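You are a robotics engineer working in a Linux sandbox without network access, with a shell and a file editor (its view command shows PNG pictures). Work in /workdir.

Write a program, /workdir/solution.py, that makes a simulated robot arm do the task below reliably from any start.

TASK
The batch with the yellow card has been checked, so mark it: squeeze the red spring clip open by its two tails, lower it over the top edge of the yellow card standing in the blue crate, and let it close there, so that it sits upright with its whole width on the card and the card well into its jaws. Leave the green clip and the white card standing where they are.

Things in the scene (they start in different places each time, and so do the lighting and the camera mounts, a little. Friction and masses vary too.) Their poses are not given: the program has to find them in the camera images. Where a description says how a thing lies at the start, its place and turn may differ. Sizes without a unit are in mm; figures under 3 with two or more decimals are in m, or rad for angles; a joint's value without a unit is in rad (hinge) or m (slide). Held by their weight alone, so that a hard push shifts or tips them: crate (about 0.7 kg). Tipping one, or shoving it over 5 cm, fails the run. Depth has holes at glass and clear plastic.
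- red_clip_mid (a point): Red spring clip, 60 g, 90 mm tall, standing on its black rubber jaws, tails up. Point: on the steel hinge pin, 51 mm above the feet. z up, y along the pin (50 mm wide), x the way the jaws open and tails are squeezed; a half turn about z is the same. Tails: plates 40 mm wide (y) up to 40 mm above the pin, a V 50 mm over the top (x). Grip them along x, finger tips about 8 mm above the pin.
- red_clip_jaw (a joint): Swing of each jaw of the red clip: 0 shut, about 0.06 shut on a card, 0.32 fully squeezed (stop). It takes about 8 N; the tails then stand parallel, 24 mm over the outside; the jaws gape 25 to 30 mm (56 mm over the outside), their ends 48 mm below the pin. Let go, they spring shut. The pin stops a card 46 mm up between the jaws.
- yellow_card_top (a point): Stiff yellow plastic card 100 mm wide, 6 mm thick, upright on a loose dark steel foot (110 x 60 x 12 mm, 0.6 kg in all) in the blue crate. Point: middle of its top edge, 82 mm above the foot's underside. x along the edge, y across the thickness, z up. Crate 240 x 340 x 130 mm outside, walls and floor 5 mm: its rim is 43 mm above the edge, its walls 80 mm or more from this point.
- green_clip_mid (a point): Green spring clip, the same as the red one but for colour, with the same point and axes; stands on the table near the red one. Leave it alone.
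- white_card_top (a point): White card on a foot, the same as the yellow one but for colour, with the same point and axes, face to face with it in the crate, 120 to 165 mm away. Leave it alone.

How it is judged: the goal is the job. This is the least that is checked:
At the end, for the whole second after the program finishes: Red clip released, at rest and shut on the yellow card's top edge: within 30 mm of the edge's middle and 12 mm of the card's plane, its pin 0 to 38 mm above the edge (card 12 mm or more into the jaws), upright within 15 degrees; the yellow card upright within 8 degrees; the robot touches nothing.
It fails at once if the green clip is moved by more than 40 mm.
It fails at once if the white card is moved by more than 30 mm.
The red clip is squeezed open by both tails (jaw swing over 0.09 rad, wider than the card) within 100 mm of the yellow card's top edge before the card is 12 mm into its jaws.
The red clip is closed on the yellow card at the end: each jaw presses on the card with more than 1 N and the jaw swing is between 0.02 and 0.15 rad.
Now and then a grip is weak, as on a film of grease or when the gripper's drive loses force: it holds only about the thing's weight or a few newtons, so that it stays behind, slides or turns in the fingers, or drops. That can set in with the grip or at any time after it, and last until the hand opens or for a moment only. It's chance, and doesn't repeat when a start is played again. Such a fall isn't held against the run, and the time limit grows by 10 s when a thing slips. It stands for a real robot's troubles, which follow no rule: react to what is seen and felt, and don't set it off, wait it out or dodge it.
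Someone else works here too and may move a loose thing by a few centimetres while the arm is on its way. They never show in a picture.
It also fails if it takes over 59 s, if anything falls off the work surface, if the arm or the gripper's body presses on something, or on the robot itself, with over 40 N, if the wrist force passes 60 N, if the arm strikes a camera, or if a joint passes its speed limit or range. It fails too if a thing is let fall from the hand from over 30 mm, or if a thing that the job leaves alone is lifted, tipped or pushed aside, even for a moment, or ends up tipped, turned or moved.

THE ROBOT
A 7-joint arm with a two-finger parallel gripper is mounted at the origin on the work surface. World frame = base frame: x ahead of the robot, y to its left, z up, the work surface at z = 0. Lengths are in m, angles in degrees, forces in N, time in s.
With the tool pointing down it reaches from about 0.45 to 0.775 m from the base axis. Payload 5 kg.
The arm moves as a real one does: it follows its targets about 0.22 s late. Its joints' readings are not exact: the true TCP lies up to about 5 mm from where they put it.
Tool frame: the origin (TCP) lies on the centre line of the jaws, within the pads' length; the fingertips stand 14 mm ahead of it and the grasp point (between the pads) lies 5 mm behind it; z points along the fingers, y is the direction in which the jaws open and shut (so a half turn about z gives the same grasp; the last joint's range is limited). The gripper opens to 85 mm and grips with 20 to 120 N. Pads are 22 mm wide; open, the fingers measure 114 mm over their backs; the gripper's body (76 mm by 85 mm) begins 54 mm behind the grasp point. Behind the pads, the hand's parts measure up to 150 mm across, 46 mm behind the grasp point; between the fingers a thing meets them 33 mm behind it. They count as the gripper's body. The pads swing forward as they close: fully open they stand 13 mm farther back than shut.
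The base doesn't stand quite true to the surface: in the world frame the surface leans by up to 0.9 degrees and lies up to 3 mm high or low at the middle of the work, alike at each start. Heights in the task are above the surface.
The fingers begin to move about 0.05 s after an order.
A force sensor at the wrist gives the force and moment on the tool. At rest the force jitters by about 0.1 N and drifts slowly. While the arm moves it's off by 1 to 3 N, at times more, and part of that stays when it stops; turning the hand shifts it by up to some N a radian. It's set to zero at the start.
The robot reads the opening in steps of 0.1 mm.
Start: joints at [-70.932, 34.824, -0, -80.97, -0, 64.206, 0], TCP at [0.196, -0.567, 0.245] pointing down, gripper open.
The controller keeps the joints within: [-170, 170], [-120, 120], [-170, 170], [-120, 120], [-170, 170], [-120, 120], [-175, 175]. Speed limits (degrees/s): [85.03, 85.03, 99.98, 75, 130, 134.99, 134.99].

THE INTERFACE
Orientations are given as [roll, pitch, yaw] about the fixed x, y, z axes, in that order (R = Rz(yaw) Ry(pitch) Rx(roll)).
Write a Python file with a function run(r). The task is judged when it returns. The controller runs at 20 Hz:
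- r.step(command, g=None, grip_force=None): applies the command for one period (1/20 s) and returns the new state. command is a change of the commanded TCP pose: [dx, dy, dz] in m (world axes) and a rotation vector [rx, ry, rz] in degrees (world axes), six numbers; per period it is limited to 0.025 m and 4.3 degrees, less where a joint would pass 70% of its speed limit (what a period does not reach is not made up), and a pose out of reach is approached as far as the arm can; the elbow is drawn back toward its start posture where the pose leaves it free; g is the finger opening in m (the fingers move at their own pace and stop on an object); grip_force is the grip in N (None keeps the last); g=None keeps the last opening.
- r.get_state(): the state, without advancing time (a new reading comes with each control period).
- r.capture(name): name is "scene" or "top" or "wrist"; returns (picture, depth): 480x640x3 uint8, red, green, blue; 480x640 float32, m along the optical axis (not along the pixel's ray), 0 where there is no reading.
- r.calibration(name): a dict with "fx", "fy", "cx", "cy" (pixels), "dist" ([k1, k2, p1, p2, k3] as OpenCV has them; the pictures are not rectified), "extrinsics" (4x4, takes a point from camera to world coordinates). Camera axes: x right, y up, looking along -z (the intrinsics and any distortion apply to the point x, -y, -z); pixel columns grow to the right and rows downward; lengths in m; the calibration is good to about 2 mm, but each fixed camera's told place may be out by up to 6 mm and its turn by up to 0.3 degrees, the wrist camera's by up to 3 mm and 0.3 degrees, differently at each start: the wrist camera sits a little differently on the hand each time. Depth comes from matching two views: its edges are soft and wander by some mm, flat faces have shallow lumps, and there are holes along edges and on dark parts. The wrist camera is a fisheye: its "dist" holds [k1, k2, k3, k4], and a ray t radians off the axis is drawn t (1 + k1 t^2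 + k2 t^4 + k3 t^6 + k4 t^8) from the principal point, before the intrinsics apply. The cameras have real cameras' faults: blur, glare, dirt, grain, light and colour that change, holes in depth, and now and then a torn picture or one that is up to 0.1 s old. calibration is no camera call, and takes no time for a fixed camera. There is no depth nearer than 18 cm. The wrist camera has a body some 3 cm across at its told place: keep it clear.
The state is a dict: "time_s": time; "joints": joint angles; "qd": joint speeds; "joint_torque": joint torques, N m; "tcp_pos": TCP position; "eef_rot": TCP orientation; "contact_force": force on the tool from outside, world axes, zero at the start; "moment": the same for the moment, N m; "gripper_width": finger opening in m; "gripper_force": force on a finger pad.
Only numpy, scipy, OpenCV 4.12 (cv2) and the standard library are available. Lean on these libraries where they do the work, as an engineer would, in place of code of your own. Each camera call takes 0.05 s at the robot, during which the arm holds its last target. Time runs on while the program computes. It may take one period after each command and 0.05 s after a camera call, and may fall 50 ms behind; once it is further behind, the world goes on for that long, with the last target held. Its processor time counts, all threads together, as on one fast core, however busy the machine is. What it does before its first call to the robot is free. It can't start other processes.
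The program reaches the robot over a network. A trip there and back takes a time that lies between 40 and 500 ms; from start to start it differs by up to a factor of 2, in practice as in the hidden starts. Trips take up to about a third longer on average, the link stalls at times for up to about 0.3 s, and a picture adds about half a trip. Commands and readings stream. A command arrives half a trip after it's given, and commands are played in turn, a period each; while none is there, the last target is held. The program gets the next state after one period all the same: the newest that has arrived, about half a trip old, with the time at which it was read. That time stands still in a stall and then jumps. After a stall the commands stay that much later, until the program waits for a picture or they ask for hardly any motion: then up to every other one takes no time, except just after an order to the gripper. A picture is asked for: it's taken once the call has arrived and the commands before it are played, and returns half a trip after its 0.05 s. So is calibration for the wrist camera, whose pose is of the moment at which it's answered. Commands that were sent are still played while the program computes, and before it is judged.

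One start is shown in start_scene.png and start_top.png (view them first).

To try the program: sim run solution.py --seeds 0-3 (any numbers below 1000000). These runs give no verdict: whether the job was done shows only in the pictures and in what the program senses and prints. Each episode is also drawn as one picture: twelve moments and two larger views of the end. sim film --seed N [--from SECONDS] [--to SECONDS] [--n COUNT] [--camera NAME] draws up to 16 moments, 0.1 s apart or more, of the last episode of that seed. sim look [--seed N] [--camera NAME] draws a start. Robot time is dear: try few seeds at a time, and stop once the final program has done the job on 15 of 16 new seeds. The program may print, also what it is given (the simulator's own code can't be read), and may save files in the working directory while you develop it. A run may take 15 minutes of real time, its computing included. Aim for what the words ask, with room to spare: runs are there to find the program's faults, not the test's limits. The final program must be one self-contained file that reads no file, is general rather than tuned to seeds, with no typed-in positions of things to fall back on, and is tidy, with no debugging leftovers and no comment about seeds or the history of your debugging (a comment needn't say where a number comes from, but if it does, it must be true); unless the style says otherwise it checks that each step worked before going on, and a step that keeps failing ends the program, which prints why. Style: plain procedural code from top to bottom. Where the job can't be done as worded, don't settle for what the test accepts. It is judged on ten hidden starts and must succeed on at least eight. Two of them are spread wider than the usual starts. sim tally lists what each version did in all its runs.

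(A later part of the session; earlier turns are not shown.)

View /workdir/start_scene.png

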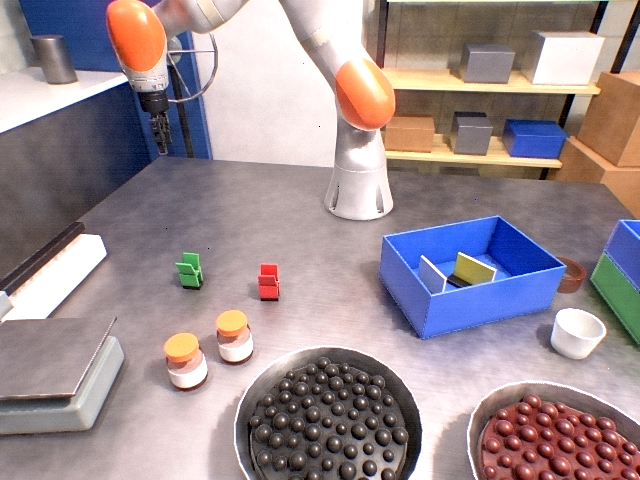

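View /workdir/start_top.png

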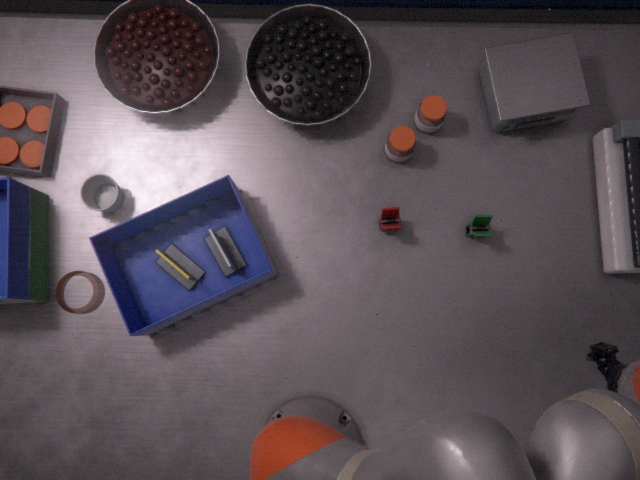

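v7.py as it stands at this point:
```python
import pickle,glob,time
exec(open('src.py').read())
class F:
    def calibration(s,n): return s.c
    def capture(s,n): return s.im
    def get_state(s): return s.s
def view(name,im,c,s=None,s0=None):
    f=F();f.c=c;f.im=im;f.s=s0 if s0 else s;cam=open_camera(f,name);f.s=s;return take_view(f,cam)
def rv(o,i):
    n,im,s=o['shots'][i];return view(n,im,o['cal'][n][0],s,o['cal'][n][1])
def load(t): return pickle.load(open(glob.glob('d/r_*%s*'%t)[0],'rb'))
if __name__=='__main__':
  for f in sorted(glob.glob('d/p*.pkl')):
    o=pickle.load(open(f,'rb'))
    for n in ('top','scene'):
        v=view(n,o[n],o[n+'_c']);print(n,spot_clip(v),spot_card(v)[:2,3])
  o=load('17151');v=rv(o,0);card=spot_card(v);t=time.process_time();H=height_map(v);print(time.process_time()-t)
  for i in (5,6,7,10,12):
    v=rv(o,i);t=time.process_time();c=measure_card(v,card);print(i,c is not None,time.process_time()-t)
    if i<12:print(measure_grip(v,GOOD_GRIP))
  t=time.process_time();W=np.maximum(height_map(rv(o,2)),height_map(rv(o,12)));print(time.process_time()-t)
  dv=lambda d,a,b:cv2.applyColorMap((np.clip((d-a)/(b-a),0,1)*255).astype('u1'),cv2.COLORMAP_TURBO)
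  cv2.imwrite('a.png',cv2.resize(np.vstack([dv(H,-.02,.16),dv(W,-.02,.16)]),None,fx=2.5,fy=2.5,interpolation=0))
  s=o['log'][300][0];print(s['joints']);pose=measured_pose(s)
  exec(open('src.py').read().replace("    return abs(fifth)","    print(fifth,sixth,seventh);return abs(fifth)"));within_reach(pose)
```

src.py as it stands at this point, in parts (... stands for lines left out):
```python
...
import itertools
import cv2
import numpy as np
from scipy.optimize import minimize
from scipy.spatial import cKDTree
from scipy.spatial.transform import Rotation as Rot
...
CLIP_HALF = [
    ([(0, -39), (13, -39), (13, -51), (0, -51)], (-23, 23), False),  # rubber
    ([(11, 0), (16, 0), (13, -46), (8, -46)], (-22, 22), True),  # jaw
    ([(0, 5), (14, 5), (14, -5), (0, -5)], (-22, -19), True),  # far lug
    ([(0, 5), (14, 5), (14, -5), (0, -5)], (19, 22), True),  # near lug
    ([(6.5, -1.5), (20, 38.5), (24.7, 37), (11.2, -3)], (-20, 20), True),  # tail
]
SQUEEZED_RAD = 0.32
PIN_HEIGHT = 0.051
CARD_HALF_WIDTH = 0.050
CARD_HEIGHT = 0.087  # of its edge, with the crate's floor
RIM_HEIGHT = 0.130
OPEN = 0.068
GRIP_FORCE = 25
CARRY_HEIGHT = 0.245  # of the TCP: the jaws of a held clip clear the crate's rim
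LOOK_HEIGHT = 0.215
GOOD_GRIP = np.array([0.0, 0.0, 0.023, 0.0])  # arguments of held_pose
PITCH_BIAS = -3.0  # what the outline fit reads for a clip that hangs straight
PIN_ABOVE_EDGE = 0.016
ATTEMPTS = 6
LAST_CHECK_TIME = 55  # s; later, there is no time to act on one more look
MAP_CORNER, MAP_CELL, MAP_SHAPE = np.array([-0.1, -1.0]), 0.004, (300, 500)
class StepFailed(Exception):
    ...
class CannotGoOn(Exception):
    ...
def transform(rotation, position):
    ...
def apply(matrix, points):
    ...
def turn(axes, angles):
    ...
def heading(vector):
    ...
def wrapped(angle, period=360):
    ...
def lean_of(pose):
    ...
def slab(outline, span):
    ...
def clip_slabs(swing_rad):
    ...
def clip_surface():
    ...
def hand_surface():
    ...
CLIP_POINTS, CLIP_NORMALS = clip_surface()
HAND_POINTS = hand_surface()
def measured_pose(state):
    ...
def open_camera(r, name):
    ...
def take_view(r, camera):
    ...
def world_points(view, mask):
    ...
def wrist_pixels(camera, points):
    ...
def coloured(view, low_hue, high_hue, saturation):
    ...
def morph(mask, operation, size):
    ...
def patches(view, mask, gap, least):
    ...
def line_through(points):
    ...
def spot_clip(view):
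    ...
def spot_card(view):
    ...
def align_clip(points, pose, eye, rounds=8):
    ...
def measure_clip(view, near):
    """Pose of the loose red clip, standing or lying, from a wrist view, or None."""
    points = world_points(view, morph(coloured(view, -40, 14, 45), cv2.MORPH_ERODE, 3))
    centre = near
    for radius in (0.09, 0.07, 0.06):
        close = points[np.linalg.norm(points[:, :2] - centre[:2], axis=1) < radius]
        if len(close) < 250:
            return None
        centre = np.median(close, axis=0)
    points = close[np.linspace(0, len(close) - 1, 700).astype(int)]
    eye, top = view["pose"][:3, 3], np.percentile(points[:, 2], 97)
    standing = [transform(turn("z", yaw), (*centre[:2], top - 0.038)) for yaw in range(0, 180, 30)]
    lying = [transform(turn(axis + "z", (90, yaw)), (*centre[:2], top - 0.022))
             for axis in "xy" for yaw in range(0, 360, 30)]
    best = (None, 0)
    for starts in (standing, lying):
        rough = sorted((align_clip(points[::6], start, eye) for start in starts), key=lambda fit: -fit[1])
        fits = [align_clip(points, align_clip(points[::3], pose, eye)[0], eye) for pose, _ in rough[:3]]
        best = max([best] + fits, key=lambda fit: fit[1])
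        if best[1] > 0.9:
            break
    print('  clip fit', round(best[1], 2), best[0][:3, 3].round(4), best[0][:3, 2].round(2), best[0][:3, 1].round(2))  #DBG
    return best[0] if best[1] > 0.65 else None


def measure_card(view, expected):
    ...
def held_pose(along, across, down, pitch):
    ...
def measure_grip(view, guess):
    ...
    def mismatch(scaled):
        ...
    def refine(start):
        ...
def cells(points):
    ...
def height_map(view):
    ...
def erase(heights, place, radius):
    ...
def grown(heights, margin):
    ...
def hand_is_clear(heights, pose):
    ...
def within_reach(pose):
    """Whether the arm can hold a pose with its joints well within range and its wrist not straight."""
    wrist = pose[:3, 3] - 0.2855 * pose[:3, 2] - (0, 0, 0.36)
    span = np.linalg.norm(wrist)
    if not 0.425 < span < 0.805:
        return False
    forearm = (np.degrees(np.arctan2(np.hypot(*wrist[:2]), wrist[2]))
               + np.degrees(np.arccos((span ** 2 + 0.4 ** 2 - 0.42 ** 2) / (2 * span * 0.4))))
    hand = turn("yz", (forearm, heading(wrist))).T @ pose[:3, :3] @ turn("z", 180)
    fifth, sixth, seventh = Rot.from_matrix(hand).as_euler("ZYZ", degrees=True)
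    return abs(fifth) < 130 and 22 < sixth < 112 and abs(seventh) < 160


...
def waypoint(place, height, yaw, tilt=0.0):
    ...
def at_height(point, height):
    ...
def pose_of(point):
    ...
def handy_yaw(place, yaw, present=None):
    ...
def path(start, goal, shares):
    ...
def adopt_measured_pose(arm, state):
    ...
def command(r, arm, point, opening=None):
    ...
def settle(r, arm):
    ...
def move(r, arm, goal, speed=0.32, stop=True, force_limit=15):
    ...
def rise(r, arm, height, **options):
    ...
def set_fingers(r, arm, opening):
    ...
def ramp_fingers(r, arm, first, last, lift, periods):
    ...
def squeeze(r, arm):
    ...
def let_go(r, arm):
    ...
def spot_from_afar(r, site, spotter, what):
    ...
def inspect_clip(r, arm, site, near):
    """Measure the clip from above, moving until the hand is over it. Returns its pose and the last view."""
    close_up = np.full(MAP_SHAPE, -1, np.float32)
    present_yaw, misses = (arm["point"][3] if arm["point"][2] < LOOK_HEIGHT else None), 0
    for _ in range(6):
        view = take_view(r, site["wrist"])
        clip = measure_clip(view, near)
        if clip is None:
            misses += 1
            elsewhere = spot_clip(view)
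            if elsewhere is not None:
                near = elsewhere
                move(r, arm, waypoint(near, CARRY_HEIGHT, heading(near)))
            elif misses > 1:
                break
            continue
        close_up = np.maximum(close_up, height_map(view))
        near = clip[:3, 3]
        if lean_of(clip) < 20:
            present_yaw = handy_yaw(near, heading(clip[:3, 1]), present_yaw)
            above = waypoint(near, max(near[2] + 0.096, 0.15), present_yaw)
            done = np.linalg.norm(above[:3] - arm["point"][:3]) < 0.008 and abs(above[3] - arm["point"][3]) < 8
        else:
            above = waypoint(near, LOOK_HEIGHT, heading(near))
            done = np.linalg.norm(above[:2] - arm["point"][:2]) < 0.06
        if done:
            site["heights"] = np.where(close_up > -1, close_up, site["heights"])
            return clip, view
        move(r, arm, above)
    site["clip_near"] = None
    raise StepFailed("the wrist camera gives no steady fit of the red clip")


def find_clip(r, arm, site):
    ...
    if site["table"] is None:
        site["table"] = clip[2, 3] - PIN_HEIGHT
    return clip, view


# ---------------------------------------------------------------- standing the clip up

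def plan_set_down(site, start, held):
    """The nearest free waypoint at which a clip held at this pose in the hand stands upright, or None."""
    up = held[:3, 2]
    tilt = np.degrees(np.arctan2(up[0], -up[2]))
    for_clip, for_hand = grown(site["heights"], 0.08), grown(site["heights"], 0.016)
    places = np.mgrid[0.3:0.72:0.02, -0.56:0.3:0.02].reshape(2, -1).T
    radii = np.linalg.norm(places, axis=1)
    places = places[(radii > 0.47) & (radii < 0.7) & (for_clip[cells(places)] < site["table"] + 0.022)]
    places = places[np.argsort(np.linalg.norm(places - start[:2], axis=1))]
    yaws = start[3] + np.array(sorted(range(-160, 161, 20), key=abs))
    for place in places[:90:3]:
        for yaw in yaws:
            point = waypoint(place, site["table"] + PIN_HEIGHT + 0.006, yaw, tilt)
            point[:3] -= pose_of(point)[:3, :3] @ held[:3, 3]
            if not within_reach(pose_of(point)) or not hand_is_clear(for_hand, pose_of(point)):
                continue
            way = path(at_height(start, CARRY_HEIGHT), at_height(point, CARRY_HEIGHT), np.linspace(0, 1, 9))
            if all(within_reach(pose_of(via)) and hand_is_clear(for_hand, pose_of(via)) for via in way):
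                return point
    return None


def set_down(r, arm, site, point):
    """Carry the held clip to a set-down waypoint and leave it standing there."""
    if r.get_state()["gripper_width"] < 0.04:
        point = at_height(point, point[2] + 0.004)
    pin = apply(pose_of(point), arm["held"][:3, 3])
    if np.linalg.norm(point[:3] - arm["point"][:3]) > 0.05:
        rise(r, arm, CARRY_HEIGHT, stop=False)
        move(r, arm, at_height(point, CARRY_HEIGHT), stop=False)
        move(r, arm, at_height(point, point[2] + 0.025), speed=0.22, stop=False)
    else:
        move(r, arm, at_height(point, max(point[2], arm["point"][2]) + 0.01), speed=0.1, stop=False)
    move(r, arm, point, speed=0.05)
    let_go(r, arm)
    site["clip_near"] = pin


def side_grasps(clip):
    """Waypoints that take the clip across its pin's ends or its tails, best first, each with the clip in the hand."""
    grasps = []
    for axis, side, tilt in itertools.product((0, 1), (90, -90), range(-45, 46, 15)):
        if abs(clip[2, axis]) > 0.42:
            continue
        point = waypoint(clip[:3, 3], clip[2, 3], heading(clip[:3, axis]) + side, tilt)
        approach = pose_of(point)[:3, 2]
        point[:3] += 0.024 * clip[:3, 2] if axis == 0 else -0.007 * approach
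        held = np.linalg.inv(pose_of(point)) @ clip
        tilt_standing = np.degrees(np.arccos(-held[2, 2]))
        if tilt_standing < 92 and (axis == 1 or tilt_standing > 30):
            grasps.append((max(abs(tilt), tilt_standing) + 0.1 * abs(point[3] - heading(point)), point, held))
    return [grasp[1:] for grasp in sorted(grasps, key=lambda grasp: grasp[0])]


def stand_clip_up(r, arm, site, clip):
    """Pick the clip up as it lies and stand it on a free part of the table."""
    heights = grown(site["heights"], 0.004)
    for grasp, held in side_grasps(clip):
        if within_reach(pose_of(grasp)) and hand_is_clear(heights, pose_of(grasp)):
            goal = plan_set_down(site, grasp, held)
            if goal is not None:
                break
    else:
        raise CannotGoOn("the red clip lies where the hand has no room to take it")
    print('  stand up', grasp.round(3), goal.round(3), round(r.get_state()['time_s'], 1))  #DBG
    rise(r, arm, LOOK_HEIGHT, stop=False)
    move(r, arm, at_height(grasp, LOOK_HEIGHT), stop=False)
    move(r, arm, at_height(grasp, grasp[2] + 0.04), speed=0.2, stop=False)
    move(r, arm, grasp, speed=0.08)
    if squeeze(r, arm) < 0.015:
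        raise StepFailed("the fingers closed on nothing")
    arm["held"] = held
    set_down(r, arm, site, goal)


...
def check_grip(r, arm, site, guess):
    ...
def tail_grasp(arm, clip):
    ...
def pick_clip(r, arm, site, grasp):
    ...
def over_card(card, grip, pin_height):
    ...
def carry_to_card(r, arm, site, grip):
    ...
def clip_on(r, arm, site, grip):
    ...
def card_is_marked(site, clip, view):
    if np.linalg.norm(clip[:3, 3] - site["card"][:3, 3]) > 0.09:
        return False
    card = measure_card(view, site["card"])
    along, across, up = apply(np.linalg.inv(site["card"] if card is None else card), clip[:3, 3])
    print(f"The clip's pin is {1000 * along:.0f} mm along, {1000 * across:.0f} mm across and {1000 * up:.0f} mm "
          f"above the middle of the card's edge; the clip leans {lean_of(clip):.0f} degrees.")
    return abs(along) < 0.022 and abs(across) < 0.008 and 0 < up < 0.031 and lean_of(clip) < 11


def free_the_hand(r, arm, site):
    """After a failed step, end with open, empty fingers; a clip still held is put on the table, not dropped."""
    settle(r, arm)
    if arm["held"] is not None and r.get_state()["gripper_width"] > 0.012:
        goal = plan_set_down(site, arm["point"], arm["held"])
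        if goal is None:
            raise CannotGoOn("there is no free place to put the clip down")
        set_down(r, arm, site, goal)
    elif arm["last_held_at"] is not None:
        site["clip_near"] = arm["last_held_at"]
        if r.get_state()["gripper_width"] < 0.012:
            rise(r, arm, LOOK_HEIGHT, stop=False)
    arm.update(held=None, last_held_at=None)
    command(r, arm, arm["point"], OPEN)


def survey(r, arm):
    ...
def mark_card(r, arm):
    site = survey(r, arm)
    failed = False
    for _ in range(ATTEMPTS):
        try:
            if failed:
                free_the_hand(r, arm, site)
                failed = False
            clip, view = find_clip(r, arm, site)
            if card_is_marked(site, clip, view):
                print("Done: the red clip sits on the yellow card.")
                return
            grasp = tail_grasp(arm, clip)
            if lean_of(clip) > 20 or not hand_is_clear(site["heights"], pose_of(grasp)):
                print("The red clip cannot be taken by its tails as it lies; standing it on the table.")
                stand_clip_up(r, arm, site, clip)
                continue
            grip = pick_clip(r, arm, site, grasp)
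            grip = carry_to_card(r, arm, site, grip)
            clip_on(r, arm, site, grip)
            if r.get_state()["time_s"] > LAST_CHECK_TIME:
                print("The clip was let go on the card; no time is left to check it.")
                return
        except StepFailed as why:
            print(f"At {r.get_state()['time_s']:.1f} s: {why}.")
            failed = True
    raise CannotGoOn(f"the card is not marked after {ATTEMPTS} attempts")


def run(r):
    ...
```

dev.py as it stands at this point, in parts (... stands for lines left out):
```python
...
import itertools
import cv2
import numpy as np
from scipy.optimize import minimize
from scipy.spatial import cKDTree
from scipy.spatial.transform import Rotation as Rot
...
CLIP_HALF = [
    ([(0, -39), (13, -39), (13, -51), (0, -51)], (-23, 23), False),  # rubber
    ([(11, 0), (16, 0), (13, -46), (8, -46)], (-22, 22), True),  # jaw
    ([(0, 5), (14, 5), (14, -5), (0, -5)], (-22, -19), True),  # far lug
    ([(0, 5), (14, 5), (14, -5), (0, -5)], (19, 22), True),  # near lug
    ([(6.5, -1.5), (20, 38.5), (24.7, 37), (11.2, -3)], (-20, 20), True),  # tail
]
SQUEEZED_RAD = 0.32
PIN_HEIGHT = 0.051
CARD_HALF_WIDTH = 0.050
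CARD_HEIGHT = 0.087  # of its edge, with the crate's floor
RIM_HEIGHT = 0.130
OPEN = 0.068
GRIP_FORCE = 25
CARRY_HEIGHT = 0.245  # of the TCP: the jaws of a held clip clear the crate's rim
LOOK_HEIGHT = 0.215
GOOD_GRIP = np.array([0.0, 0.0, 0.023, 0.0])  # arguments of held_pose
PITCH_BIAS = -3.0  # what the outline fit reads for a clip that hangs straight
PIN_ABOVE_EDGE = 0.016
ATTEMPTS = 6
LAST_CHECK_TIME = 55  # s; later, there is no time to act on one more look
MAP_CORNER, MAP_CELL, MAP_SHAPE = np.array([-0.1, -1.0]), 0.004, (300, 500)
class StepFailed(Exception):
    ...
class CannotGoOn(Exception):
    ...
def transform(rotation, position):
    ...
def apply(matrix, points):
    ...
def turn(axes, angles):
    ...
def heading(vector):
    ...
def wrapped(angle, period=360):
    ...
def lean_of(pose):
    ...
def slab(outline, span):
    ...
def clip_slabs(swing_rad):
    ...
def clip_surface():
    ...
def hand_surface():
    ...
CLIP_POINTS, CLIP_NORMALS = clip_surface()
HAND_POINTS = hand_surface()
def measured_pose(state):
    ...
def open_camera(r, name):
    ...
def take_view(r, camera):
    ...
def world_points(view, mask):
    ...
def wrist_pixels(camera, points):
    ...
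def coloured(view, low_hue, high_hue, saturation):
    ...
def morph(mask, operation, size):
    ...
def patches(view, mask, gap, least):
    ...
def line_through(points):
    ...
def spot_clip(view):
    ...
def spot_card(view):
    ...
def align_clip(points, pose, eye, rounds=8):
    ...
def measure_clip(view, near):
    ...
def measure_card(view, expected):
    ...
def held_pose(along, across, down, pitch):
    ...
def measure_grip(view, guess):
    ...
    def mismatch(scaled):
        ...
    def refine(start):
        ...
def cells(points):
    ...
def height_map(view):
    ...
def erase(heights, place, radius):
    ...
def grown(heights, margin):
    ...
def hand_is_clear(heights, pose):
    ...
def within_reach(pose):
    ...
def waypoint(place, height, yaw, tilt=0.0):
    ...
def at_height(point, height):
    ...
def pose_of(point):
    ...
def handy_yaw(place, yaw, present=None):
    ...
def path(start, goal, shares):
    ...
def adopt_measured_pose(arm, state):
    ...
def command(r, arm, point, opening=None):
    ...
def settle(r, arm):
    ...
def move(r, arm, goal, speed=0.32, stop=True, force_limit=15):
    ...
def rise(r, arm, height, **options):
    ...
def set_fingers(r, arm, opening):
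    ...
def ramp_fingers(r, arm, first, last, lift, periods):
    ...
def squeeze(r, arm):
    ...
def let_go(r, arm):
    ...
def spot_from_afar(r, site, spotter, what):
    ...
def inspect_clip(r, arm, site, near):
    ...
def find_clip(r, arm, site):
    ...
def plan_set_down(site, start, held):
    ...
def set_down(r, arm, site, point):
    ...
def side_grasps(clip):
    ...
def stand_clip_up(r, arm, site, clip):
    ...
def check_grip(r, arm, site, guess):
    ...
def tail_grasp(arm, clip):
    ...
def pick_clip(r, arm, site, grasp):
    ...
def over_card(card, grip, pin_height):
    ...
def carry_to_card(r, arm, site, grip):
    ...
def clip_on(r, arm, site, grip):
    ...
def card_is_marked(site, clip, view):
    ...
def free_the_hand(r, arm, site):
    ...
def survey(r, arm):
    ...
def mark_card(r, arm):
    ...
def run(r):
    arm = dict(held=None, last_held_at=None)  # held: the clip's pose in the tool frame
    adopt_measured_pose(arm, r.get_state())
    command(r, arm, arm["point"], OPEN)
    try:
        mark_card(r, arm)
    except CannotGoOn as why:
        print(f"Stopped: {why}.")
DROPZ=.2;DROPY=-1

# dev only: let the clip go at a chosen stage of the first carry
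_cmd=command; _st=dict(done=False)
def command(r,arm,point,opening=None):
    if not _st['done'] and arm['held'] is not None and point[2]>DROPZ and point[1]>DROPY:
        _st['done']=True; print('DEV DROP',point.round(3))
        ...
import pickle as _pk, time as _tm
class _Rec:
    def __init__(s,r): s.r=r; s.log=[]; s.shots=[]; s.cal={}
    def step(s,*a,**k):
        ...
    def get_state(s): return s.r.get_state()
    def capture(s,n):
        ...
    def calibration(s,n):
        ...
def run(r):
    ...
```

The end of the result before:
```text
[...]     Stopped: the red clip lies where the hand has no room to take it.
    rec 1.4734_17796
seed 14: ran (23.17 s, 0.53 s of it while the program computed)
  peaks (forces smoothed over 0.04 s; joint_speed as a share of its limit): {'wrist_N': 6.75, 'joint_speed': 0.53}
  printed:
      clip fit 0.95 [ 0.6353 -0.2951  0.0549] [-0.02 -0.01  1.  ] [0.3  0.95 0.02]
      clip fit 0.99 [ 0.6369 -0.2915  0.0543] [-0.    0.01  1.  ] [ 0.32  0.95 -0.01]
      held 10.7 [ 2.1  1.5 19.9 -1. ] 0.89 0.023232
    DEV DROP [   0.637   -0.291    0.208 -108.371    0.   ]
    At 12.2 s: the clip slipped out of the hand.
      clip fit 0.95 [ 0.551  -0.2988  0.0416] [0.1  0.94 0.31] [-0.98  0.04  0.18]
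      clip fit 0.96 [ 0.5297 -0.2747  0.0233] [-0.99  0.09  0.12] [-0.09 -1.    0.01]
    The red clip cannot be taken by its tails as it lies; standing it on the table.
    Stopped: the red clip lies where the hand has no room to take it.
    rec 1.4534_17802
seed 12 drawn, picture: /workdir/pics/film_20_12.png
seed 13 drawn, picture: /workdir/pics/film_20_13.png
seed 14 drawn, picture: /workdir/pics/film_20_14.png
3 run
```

```bash
cd /workdir; cat > v8.py <<'E'
import sys
exec(open('v7.py').read().split("if __name__")[0])
ims=[]
for t in sys.argv[1:]:
    o=load(t);v=rv(o,0);H=height_map(v);H[H<.03]=0;erase(H,spot_clip(v),.05);erase(H,o['cal']['wrist'][1]['tcp_pos'],.13)
    n=len(o['shots']);print([round(x[2]['time_s'],1) for x in o['shots']])
    for ids in ((1,2),(n-2,n-1)):
        W=np.maximum(*(height_map(rv(o,i)) for i in ids));H=np.where(W>-1,W,H)
    v=rv(o,n-1);clip=measure_clip(v,spot_clip(v));site=dict(heights=H,table=.004)
    for g,held in side_grasps(clip):
        t0=time.process_time();P=apply(pose_of(g),HAND_POINTS);c=P[:,2]-grown(H,.004)[cells(P)]
        print(g.round(3),within_reach(pose_of(g)),c.min().round(3),HAND_POINTS[c.argmin()],plan_set_down(site,g,held),round(time.process_time()-t0,2))
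    dv=lambda d,a,b:cv2.applyColorMap((np.clip((d-a)/(b-a),0,1)*255).astype('u1'),cv2.COLORMAP_TURBO)
    ims.append(np.hstack([o['shots'][-2][1][0][...,::-1],v['picture'][...,::-1],cv2.resize(dv(H[70:260,100:353],-.02,.16),(640,480),interpolation=0)]))
cv2.imwrite('a.png',np.vstack(ims))
E
OPENBLAS_NUM_THREADS=1 python3 v8.py 17796 17802
```

View /workdir/a.png

```text
[0.6, 3.8, 6.0, 10.4, 14.8, 16.6]
  clip fit 0.96 [ 0.4512 -0.0909  0.0224] [0.08 0.99 0.12] [-1.    0.08 -0.01]
[ 4.5200e-01 -8.6000e-02  2.7000e-02 -9.4452e+01  4.5000e+01] True -0.094 [-0.014 -0.056 -0.032] [ 4.59665086e-01 -1.44301077e-01  6.65125830e-02 -9.44524886e+01
 -3.80464052e+01] 0.02
[ 4.5200e-01 -8.6000e-02  2.7000e-02  8.5548e+01 -4.5000e+01] True -0.1 [ 0.102  0.015 -0.11 ] [ 4.59665086e-01 -1.44301077e-01  6.65125830e-02  8.55475114e+01
  3.80464052e+01] 0.02
[ 4.5200e-01 -8.7000e-02  2.8000e-02 -9.4452e+01  3.0000e+01] True -0.081 [-0.019  -0.0595 -0.04  ] [ 4.59565735e-01 -1.45576977e-01  6.52081759e-02 -9.44524886e+01
 -5.30464052e+01] 0.02
[ 4.5200e-01 -8.7000e-02  2.8000e-02  8.5548e+01 -3.0000e+01] True -0.081 [ 0.019   0.0595 -0.04  ] [ 4.59565735e-01 -1.45576977e-01  6.52081759e-02  8.55475114e+01
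  5.30464052e+01] 0.02
[ 4.5100e-01 -8.9000e-02  2.9000e-02 -9.4452e+01  1.5000e+01] True -0.059 [-0.019      -0.068      -0.04857143] [ 4.55453252e-01 -1.44634485e-01  6.36169887e-02 -1.34452489e+02
 -6.80464052e+01] 0.02
[ 4.5100e-01 -8.9000e-02  2.9000e-02  8.5548e+01 -1.5000e+01] True -0.059 [ 0.019       0.068      -0.04857143] [ 4.17312542e-01 -2.25910071e-01  6.36169887e-02  6.55475114e+01
  6.80464052e+01] 0.07
[ 4.5100e-01 -9.1000e-02  2.9000e-02 -9.4452e+01  0.0000e+00] True -0.045 [-0.038  -0.0344 -0.059 ] None 0.19
[ 4.5100e-01 -9.1000e-02  2.9000e-02  8.5548e+01  0.0000e+00] True -0.045 [ 0.038   0.0344 -0.059 ] None 0.18
[0.6, 3.8, 6.6, 10.7, 15.6, 21.5]
  clip fit 0.96 [ 0.5297 -0.2747  0.0233] [-0.99  0.09  0.12] [-0.09 -1.    0.01]
[ 5.250e-01 -2.740e-01  2.800e-02 -5.088e+00  4.500e+01] False -0.06 [-0.014      -0.04866667 -0.02      ] None 0.27
[ 5.260e-01 -2.740e-01  2.900e-02 -5.088e+00  3.000e+01] False -0.048 [-0.014 -0.056 -0.02 ] [ 5.58544649e-01 -3.05398303e-01  6.52119209e-02 -1.05087903e+02
 -5.30080374e+01] 0.02
[ 5.25000e-01 -2.74000e-01  2.80000e-02 -1.85088e+02 -4.50000e+01] False -0.06 [ 0.014       0.04866667 -0.02      ] None 0.24
[ 5.26000e-01 -2.74000e-01  2.90000e-02 -1.85088e+02 -3.00000e+01] False -0.048 [ 0.014  0.056 -0.02 ] [ 5.58544649e-01 -3.05398303e-01  6.52119209e-02  7.49120966e+01
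  5.30080374e+01] 0.03
[ 0.528 -0.275  0.03  -5.088 15.   ] False -0.043 [-0.011 -0.047  0.011] [ 5.56268961e-01 -3.05311115e-01  6.36213357e-02 -1.25087903e+02
 -6.80080374e+01] 0.02
[ 5.28000e-01 -2.75000e-01  3.00000e-02 -1.85088e+02 -1.50000e+01] False -0.043 [0.011 0.047 0.011] [ 4.45322539e-01 -3.76285275e-01  6.36213357e-02 -1.45087903e+02
  6.80080374e+01] 0.37
[ 0.53  -0.275  0.03  -5.088  0.   ] True -0.043 [ 0.007 -0.056 -0.02 ] None 0.21
[ 5.30000e-01 -2.75000e-01  3.00000e-02 -1.85088e+02  0.00000e+00] True -0.043 [-0.007  0.056 -0.02 ] None 0.34
```

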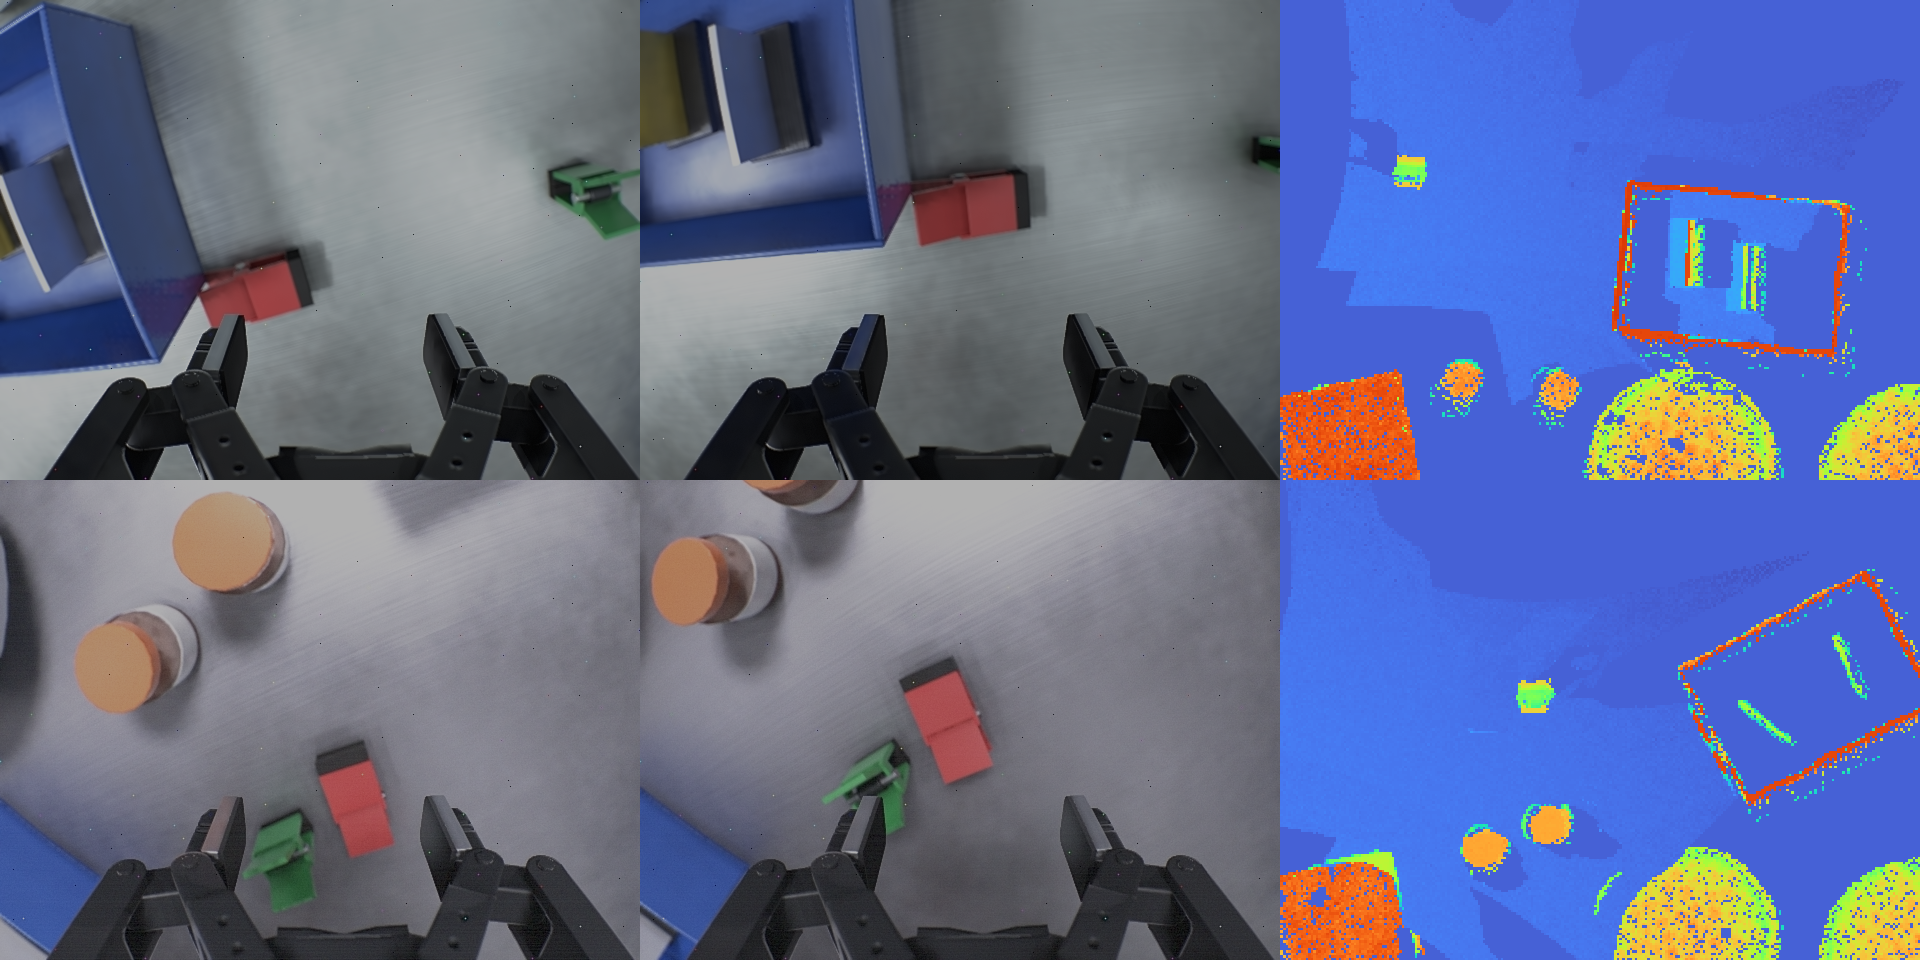

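```bash
cd /workdir; cat > v9.py <<'E'
exec(open('src.py').read().replace("    return abs(fifth)","    return np.round([fifth,sixth,seventh]).astype(int).tolist()\n    return abs(fifth)"))
for r in (.5,.6,.68):
  for tilt in (83,-83,60,-60):
    print(r,tilt,[(y,within_reach(pose_of(waypoint((r,0),.065,y,tilt)))) for y in (-150,-120,-90,-60,-30,0)])
print([(y,within_reach(pose_of(waypoint((.6,0),.245,-90,y)))) for y in range(-80,81,20)])
E
python3 v9.py
```

```text
0.5 83 [(-150, [-29, 138, 155]), (-120, [-44, 115, 152]), (-90, [-60, 95, 159]), (-60, [-85, 83, 175]), (-30, False), (0, False)]
0.5 -83 [(-150, False), (-120, [85, 83, 5]), (-90, [60, 95, 21]), (-60, [44, 115, 28]), (-30, [29, 138, 25]), (0, False)]
0.5 60 [(-150, [-18, 109, 163]), (-120, [-35, 93, 154]), (-90, [-54, 75, 154]), (-60, [-83, 61, 166]), (-30, False), (0, False)]
0.5 -60 [(-150, False), (-120, [83, 61, 14]), (-90, [54, 75, 26]), (-60, [35, 93, 26]), (-30, [18, 109, 17]), (0, [0, 116, 0])]
0.6 83 [(-150, False), (-120, False), (-90, [-66, 100, 146]), (-60, [-90, 83, 163]), (-30, [-128, 84, -178]), (0, False)]
0.6 -83 [(-150, [128, 84, -2]), (-120, [90, 83, 17]), (-90, [66, 100, 34]), (-60, False), (-30, False), (0, False)]
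0.6 60 [(-150, False), (-120, [-38, 105, 143]), (-90, [-54, 80, 143]), (-60, [-82, 60, 153]), (-30, [-128, 54, 172]), (0, False)]
0.6 -60 [(-150, [128, 54, 8]), (-120, [82, 60, 27]), (-90, [54, 80, 37]), (-60, [38, 105, 37]), (-30, False), (0, False)]
0.68 83 [(-150, False), (-120, False), (-90, [-70, 103, 131]), (-60, [-92, 81, 153]), (-30, [-131, 77, 173]), (0, [-180, 83, 180])]
0.68 -83 [(-150, [131, 77, 7]), (-120, [92, 81, 27]), (-90, [70, 103, 49]), (-60, False), (-30, False), (0, False)]
0.68 60 [(-150, False), (-120, False), (-90, [-55, 86, 132]), (-60, [-79, 60, 142]), (-30, [-125, 48, 162]), (0, [-180, 47, 180])]
0.68 -60 [(-150, [125, 48, 18]), (-120, [79, 60, 38]), (-90, [55, 86, 48]), (-60, False), (-30, False), (0, False)]
[(-80, [65, 101, 43]), (-60, [53, 88, 48]), (-40, [39, 77, 58]), (-20, [21, 68, 72]), (0, [0, 64, 90]), (20, [-21, 68, 108]), (40, [-39, 77, 122]), (60, [-53, 88, 132]), (80, [-65, 101, 137])]
```

```bash
cd /workdir; python3 - <<'E'
s=open('src.py').read()
a=s.index("    points = world_points(view, morph(coloured(view, -40, 14, 45), cv2.MORPH_ERODE");b=s.index("    eye, top =")
s=s[:a]+'''    red = morph(coloured(view, -40, 14, 45), cv2.MORPH_ERODE, 3)
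    close = [points for _, points in patches(view, red, 25, 400)
             if np.linalg.norm(np.median(points[:, :2], axis=0) - near[:2]) < 0.12]
    if not close:
        return None
    points = max(close, key=len)
    points = points[np.linspace(0, len(points) - 1, 700).astype(int)]
    centre = np.median(points, axis=0)
'''+s[b:]
s=s.replace("abs(fifth) < 130 and 22 < sixth < 112 and abs(seventh) < 160","abs(fifth) < 130 and 18 < sixth < 112 and abs(seventh) < 165")
a=s.index("def plan_set_down");b=s.index("def set_down")
s=s[:a]+'''def standing_tilt(held):
    """The hand's tilt at which a clip held at this pose stands, or leans so little that it rights itself; or None."""
    tilt = np.degrees(np.arctan2(held[0, 2], -held[2, 2]))
    return np.clip(tilt, -78, 78) if abs(tilt) < 86 else None


def plan_set_down(site, start, held, tilt, turns):
    """The nearest waypoint with this tilt that has the held clip just above a free part of the table, or None.

    turns are the yaws to try, counted from the direction in which the arm reaches.
    """
    for_clip, for_hand = grown(site["heights"], 0.08), grown(site["heights"], 0.016)
    places = np.mgrid[0.3:0.7:0.04, -0.56:0.3:0.04].reshape(2, -1).T
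    radii = np.linalg.norm(places, axis=1)
    places = places[(radii > 0.47) & (radii < 0.69) & (for_clip[cells(places)] < site["table"] + 0.022)]
    places = places[np.argsort(np.linalg.norm(places - start[:2], axis=1))]
    lowest = apply(pose_of((0, 0, 0, 0, tilt)) @ held, CLIP_POINTS)[:, 2].min()
    for place in places:
        for yaw in sorted(heading(place) + np.array(turns), key=lambda yaw: abs(yaw - start[3])):
            point = waypoint(place, site["table"] + 0.006 - lowest, yaw, tilt)
            point[:2] -= (pose_of(point)[:3, :3] @ held[:3, 3])[:2]
            if not within_reach(pose_of(point)) or not hand_is_clear(for_hand, pose_of(point)):
                continue
            way = path(at_height(start, CARRY_HEIGHT), at_height(point, CARRY_HEIGHT), np.linspace(0, 1, 9))
            if all(within_reach(pose_of(via)) and hand_is_clear(for_hand, pose_of(via)) for via in way):
                return point
    return None


'''+s[b:]
a=s.index("def side_grasps");b=s.index("    print('  stand up'")
s=s[:a]+'''def free_grasps(site, clip):
    """(waypoint, clip in the hand) of the grips that the hand has room for, those that need the least tilt first."""
    heights, grasps = grown(site["heights"], 0.004), []
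    spots = [(1, 0.0), (1, -0.012), (1, 0.025), (1, -0.03), (0, 0.024), (0, -0.025)]  # axis closed along, z on the clip
    for (rank, (axis, z)), side, tilt in itertools.product(enumerate(spots), (90, -90), range(-45, 46, 15)):
        if abs(clip[2, axis]) > 0.42:
            continue
        place = apply(clip, np.array([0, 0, z]))
        point = waypoint(place, place[2], heading(clip[:3, axis]) + side, tilt)
        point[:3] -= 0.006 * pose_of(point)[:3, 2]
        held = np.linalg.inv(pose_of(point)) @ clip
        x, _, ahead = apply(held, CLIP_POINTS).T
        meets_palm = np.any((ahead < -0.039) & (abs(x) < 0.024) | (ahead < -0.056) & (abs(x) < 0.042))
        if not meets_palm and within_reach(pose_of(point)) and hand_is_clear(heights, pose_of(point)):
            most_tilt = max(abs(tilt), np.degrees(np.arccos(-held[2, 2])))
            grasps.append((most_tilt + 4 * rank + 0.1 * abs(point[3] - heading(point)), point, held))
    return [grasp[1:] for grasp in sorted(grasps, key=lambda grasp: grasp[0])]


def plan_rescue(site, clip):
    """(grasp, clip in the hand, set-down) that stand the clip up or, failing that, lay it where there is more room."""
    grasps = free_grasps(site, clip)
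    plans = [(grasp, held, standing_tilt(held), range(-120, 121, 20))
             for grasp, held in grasps if standing_tilt(held) is not None][:4]
    plans += [(grasp, held, grasp[4], (-80, 80)) for grasp, held in grasps[:3]]
    for grasp, held, tilt, turns in plans:
        goal = plan_set_down(site, grasp, held, tilt, turns)
        if goal is not None:
            return grasp, held, goal
    raise CannotGoOn("the red clip lies where the hand has no room to take it")


def rescue_clip(r, arm, site, clip):
    """Pick the clip up as it lies and put it on a free part of the table."""
    grasp, held, goal = plan_rescue(site, clip)
'''+s[b:]
s=s.replace("stand_clip_up(r","rescue_clip(r").replace("; standing it on the table.","; moving it to a free place.")
s=s.replace("    move(r, arm, at_height(grasp, LOOK_HEIGHT), stop=False)","    move(r, arm, at_height(grasp, LOOK_HEIGHT))")
s=s.replace("        move(r, arm, at_height(point, CARRY_HEIGHT), stop=False)","        move(r, arm, at_height(point, CARRY_HEIGHT))")
s=s.replace('''        goal = plan_set_down(site, arm["point"], arm["held"])
''','''        tilt = standing_tilt(arm["held"])
        goal = plan_set_down(site, arm["point"], arm["held"], arm["point"][4] if tilt is None else tilt, range(-120, 121, 20))
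''')
s=s.replace('''    along, across, up = apply(np.linalg.inv(site["card"] if card is None else card), clip[:3, 3])''','''    if card is None or np.linalg.norm(card[:3, 3] - site["card"][:3, 3]) > 0.06:
        card = site["card"]
    along, across, up = apply(np.linalg.inv(card), clip[:3, 3])''')
open('src.py','w').write(s)
s=open('v8.py').read()
a=s.index("    for g,held");b=s.index("    dv=")
s=s[:a]+'''    measure_clip(rv(o,n-2),clip[:3,3]+[.1,0,0]);t0=time.process_time();print([g.round(3).tolist() for g,h in free_grasps(site,clip)])
    try: g,h,goal=plan_rescue(site,clip);print(g.round(3),goal.round(3),time.process_time()-t0)
    except CannotGoOn as e: print(e)
'''+s[b:]
open('v8.py','w').write(s)
E
OPENBLAS_NUM_THREADS=1 python3 v8.py 17796 17802
```

```text
[0.6, 3.8, 6.0, 10.4, 14.8, 16.6]
  clip fit 0.96 [ 0.4512 -0.0909  0.0224] [0.08 0.99 0.12] [-1.    0.08 -0.01]
  clip fit 0.99 [ 0.451  -0.0911  0.022 ] [0.09 0.99 0.12] [-1.    0.09 -0.01]
[[0.45, -0.103, 0.027, -94.452, 0.0], [0.45, -0.103, 0.027, 85.548, 0.0], [0.449, -0.121, 0.025, -94.452, 0.0], [0.449, -0.121, 0.025, 85.548, 0.0], [0.451, -0.092, 0.028, -94.452, -15.0], [0.451, -0.092, 0.028, 85.548, 15.0], [0.45, -0.104, 0.027, -94.452, -15.0], [0.45, -0.104, 0.027, 85.548, 15.0], [0.449, -0.122, 0.025, -94.452, -15.0], [0.449, -0.122, 0.025, 85.548, 15.0], [0.451, -0.094, 0.028, -94.452, -30.0], [0.451, -0.094, 0.028, 85.548, 30.0], [0.45, -0.106, 0.026, -94.452, -30.0], [0.45, -0.106, 0.026, 85.548, 30.0], [0.449, -0.124, 0.024, -94.452, -30.0], [0.449, -0.124, 0.024, 85.548, 30.0], [0.451, -0.095, 0.027, -94.452, -45.0], [0.451, -0.095, 0.027, 85.548, 45.0], [0.45, -0.107, 0.025, -94.452, -45.0], [0.45, -0.107, 0.025, 85.548, 45.0], [0.449, -0.125, 0.023, -94.452, -45.0], [0.449, -0.125, 0.023, 85.548, 45.0]]
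[ 4.5000e-01 -1.0300e-01  2.7000e-02  8.5548e+01  0.0000e+00] [ 4.5600e-01 -2.0600e-01  5.1000e-02  5.6501e+01  7.8000e+01] 0.38049855600000004
[0.6, 3.8, 6.6, 10.7, 15.6, 21.5]
  clip fit 0.96 [ 0.5295 -0.2744  0.0234] [-0.99  0.08  0.12] [-0.08 -1.    0.01]
  clip fit 0.95 [ 0.5509 -0.2988  0.0416] [0.1  0.94 0.31] [-0.98  0.04  0.18]
[[0.561, -0.277, 0.025, -4.677, -15.0], [0.561, -0.277, 0.025, -184.677, 15.0], [0.562, -0.277, 0.025, -4.677, -30.0], [0.562, -0.277, 0.025, -184.677, 30.0]]
[  0.561  -0.277   0.025  -4.677 -15.   ] [ 6.0000e-01 -2.9600e-01  3.2000e-02  5.1113e+01 -1.5000e+01] 0.1029148649999998
```

```bash
cd /workdir; sed -i 's/arm\["point"\]\[:2\]) < 0.06$/arm["point"][:2]) < 0.035/' src.py; (cat src.py; echo "DROPZ=.2;DROPY=-1"; cat drop.py rec.py) > dev.py; sim run dev.py --seeds 13-16 | grep -v "card fit"
```

```text
seed 13: ran (60.28 s, 1.24 s of it while the program computed)
  peaks (forces smoothed over 0.04 s; joint_speed as a share of its limit): {'wrist_N': 12.19, 'joint_speed': 0.7}; upsets: ['red_clip was moved 32 mm at 2.5 s']
  printed:
      clip fit 0.95 [ 0.502  -0.1769  0.0541] [-0.01  0.01  1.  ] [-0.43  0.9  -0.02]
      clip fit 0.99 [ 0.5007 -0.1756  0.0541] [-0.01  0.01  1.  ] [-0.43  0.9  -0.02]
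      held 10.3 [ 0.7  2.3 21.4 -0.1] 0.88 0.023232
    DEV DROP [  0.501  -0.175   0.208 -64.627   0.   ]
    At 11.8 s: the clip slipped out of the hand.
      clip fit 0.97 [ 0.4192 -0.0998  0.0217] [-0.2   0.97  0.12] [-0.98 -0.2  -0.  ]
      clip fit 0.98 [ 0.4191 -0.1001  0.0223] [-0.2   0.97  0.12] [-0.98 -0.2   0.  ]
    The red clip cannot be taken by its tails as it lies; moving it to a free place.
      stand up [ 4.19000e-01 -1.00000e-01  2.80000e-02  1.01771e+02  0.00000e+00] [ 4.5700e-01 -2.0500e-01  6.2000e-02  5.6501e+01  7.8000e+01] 17.2
      clip fit 0.99 [ 0.4568 -0.2101  0.0544] [-0.01  0.01  1.  ] [-0.93  0.37 -0.02]
      clip fit 0.99 [ 0.4568 -0.2098  0.0543] [-0.01  0.01  1.  ] [-0.93  0.37 -0.01]
      held 48.3 [ 1.2  2.3 19.9  0.3] 0.86 0.023232
      held 51.8 [ 0.5  2.3 21.1  1. ] 0.85 0.023232
      held 53.6 [ 1.1  2.3 19.8  0.7] 0.84 0.023232
    The clip was let go on the card; no time is left to check it.
    rec 1.4734_18090
seed 14: ran (23.74 s, 0.7 s of it while the program computed)
  peaks (forces smoothed over 0.04 s; joint_speed as a share of its limit): {'wrist_N': 6.71, 'joint_speed': 0.64}
  printed:
      clip fit 0.93 [ 0.6352 -0.2952  0.0547] [-0.01 -0.01  1.  ] [0.31 0.95 0.01]
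      clip fit 0.99 [ 0.637  -0.2916  0.0544] [-0.01  0.01  1.  ] [ 0.31  0.95 -0.01]
      held 11.0 [ 2.2  1.5 19.6 -0.3] 0.89 0.023232
    DEV DROP [   0.637   -0.291    0.208 -108.125    0.   ]
    At 12.5 s: the clip slipped out of the hand.
      clip fit 0.95 [ 0.5447 -0.2476  0.0308] [-0.98  0.22  0.04] [-0.07 -0.48  0.87]
      clip fit 0.92 [ 0.5455 -0.2478  0.031 ] [-0.97  0.22  0.04] [ 0.07  0.48 -0.88]
    The red clip cannot be taken by its tails as it lies; moving it to a free place.
    Stopped: the red clip lies where the hand has no room to take it.
    rec 1.4534_18038
seed 15: ran (48.41 s, 1.27 s of it while the program computed)
  peaks (forces smoothed over 0.04 s; joint_speed as a share of its limit): {'wrist_N': 13.14, 'joint_speed': 0.48}
  printed:
      clip fit 0.99 [ 0.5157 -0.198   0.0558] [0.   0.01 1.  ] [-0.37  0.93 -0.01]
      clip fit 0.99 [ 0.5176 -0.199   0.0553] [-0.    0.01  1.  ] [-0.36  0.93 -0.01]
      held 10.2 [ 0.9 -1.7 21.7  0.1] 0.87 0.023232
    DEV DROP [  0.518  -0.199   0.208 -68.798   0.   ]
    At 11.7 s: the clip slipped out of the hand.
      clip fit 0.98 [ 0.438  -0.2232  0.0243] [-0.98 -0.18  0.13] [ 0.18 -0.98 -0.  ]
      clip fit 0.97 [ 0.4365 -0.2234  0.0247] [-0.98 -0.17  0.13] [ 0.17 -0.99  0.01]
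    The red clip cannot be taken by its tails as it lies; moving it to a free place.
      stand up [ 0.412 -0.228  0.034  9.909  0.   ] [ 4.19000e-01 -2.44000e-01  8.80000e-02 -1.09745e+02 -7.80000e+01] 16.7
      clip fit 0.98 [ 0.417  -0.2458  0.0561] [-0.  0.  1.] [-0.94  0.34 -0.  ]
      clip fit 0.99 [ 0.4169 -0.2458  0.0559] [-0.    0.01  1.  ] [-0.94  0.34 -0.01]
      held 36.5 [ 1.  -1.6 22.4 -0.6] 0.87 0.023232
      held 39.8 [ 0.2 -1.4 22.2 -1.1] 0.85 0.023232
      held 41.4 [ 0.3 -1.4 22.1 -1. ] 0.84 0.023232
      clip fit 0.95 [0.5094 0.1062 0.1088] [-0.   -0.02  1.  ] [-0.9  -0.44 -0.01]
    The clip's pin is -0 mm along, 1 mm across and 19 mm above the middle of the card's edge; the clip leans 1 degrees.
    Done: the red clip sits on the yellow card.
    rec 1.4717_18081
seed 16: stopped at 59.00 s: out of time (59.0 s, 0.81 s of it while the program computed)
  peaks (forces smoothed over 0.04 s; joint_speed as a share of its limit): {'wrist_N': 41.76, 'joint_speed': 0.7}; upsets: ['red_clip was moved 20 mm at 2.6 s']
  printed:
      clip fit 0.98 [ 0.4573 -0.1426  0.0545] [-0.01 -0.    1.  ] [-0.97  0.23 -0.01]
      clip fit 0.98 [ 0.4572 -0.143   0.0543] [-0.01  0.01  1.  ] [-0.97  0.25 -0.01]
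      held 9.8 [ 1.   0.7 20.8 -0.3] 0.88 0.023232
    DEV DROP [  0.457  -0.143   0.208 -14.458   0.   ]
    At 11.3 s: the clip slipped out of the hand.
      clip fit 0.9 [ 0.5464 -0.1652  0.0292] [ 0.99 -0.14  0.07] [-0.07  0.02  1.  ]
      clip fit 0.94 [ 0.5467 -0.1649  0.0291] [ 0.99 -0.15  0.06] [-0.06  0.01  1.  ]
    The red clip cannot be taken by its tails as it lies; moving it to a free place.
      stand up [  0.573  -0.169   0.036  -8.432 -30.   ] [ 0.575 -0.162  0.088 24.578 56.493] 17.1
      clip fit 0.98 [ 0.5412 -0.1741  0.0545] [0. 0. 1.] [-0.91 -0.42  0.  ]
      clip fit 1.0 [ 0.5423 -0.1758  0.0548] [-0.01  0.    1.  ] [-0.91 -0.42 -0.01]
      held 51.6 [ 0.6  0.3 21.4 -0.6] 0.9 0.023232
      held 55.5 [ 0.9  0.6 20.9 -1. ] 0.89 0.023232
      held 57.3 [ 1.3  0.7 20.7 -1.5] 0.9 0.023232
    rec 1.4432_18090
seed 13 drawn, picture: /workdir/pics/film_24_13.png
seed 14 drawn, picture: /workdir/pics/film_24_14.png
seed 15 drawn, picture: /workdir/pics/film_24_15.png
seed 16 drawn, picture: /workdir/pics/film_24_16.png
4 run
```

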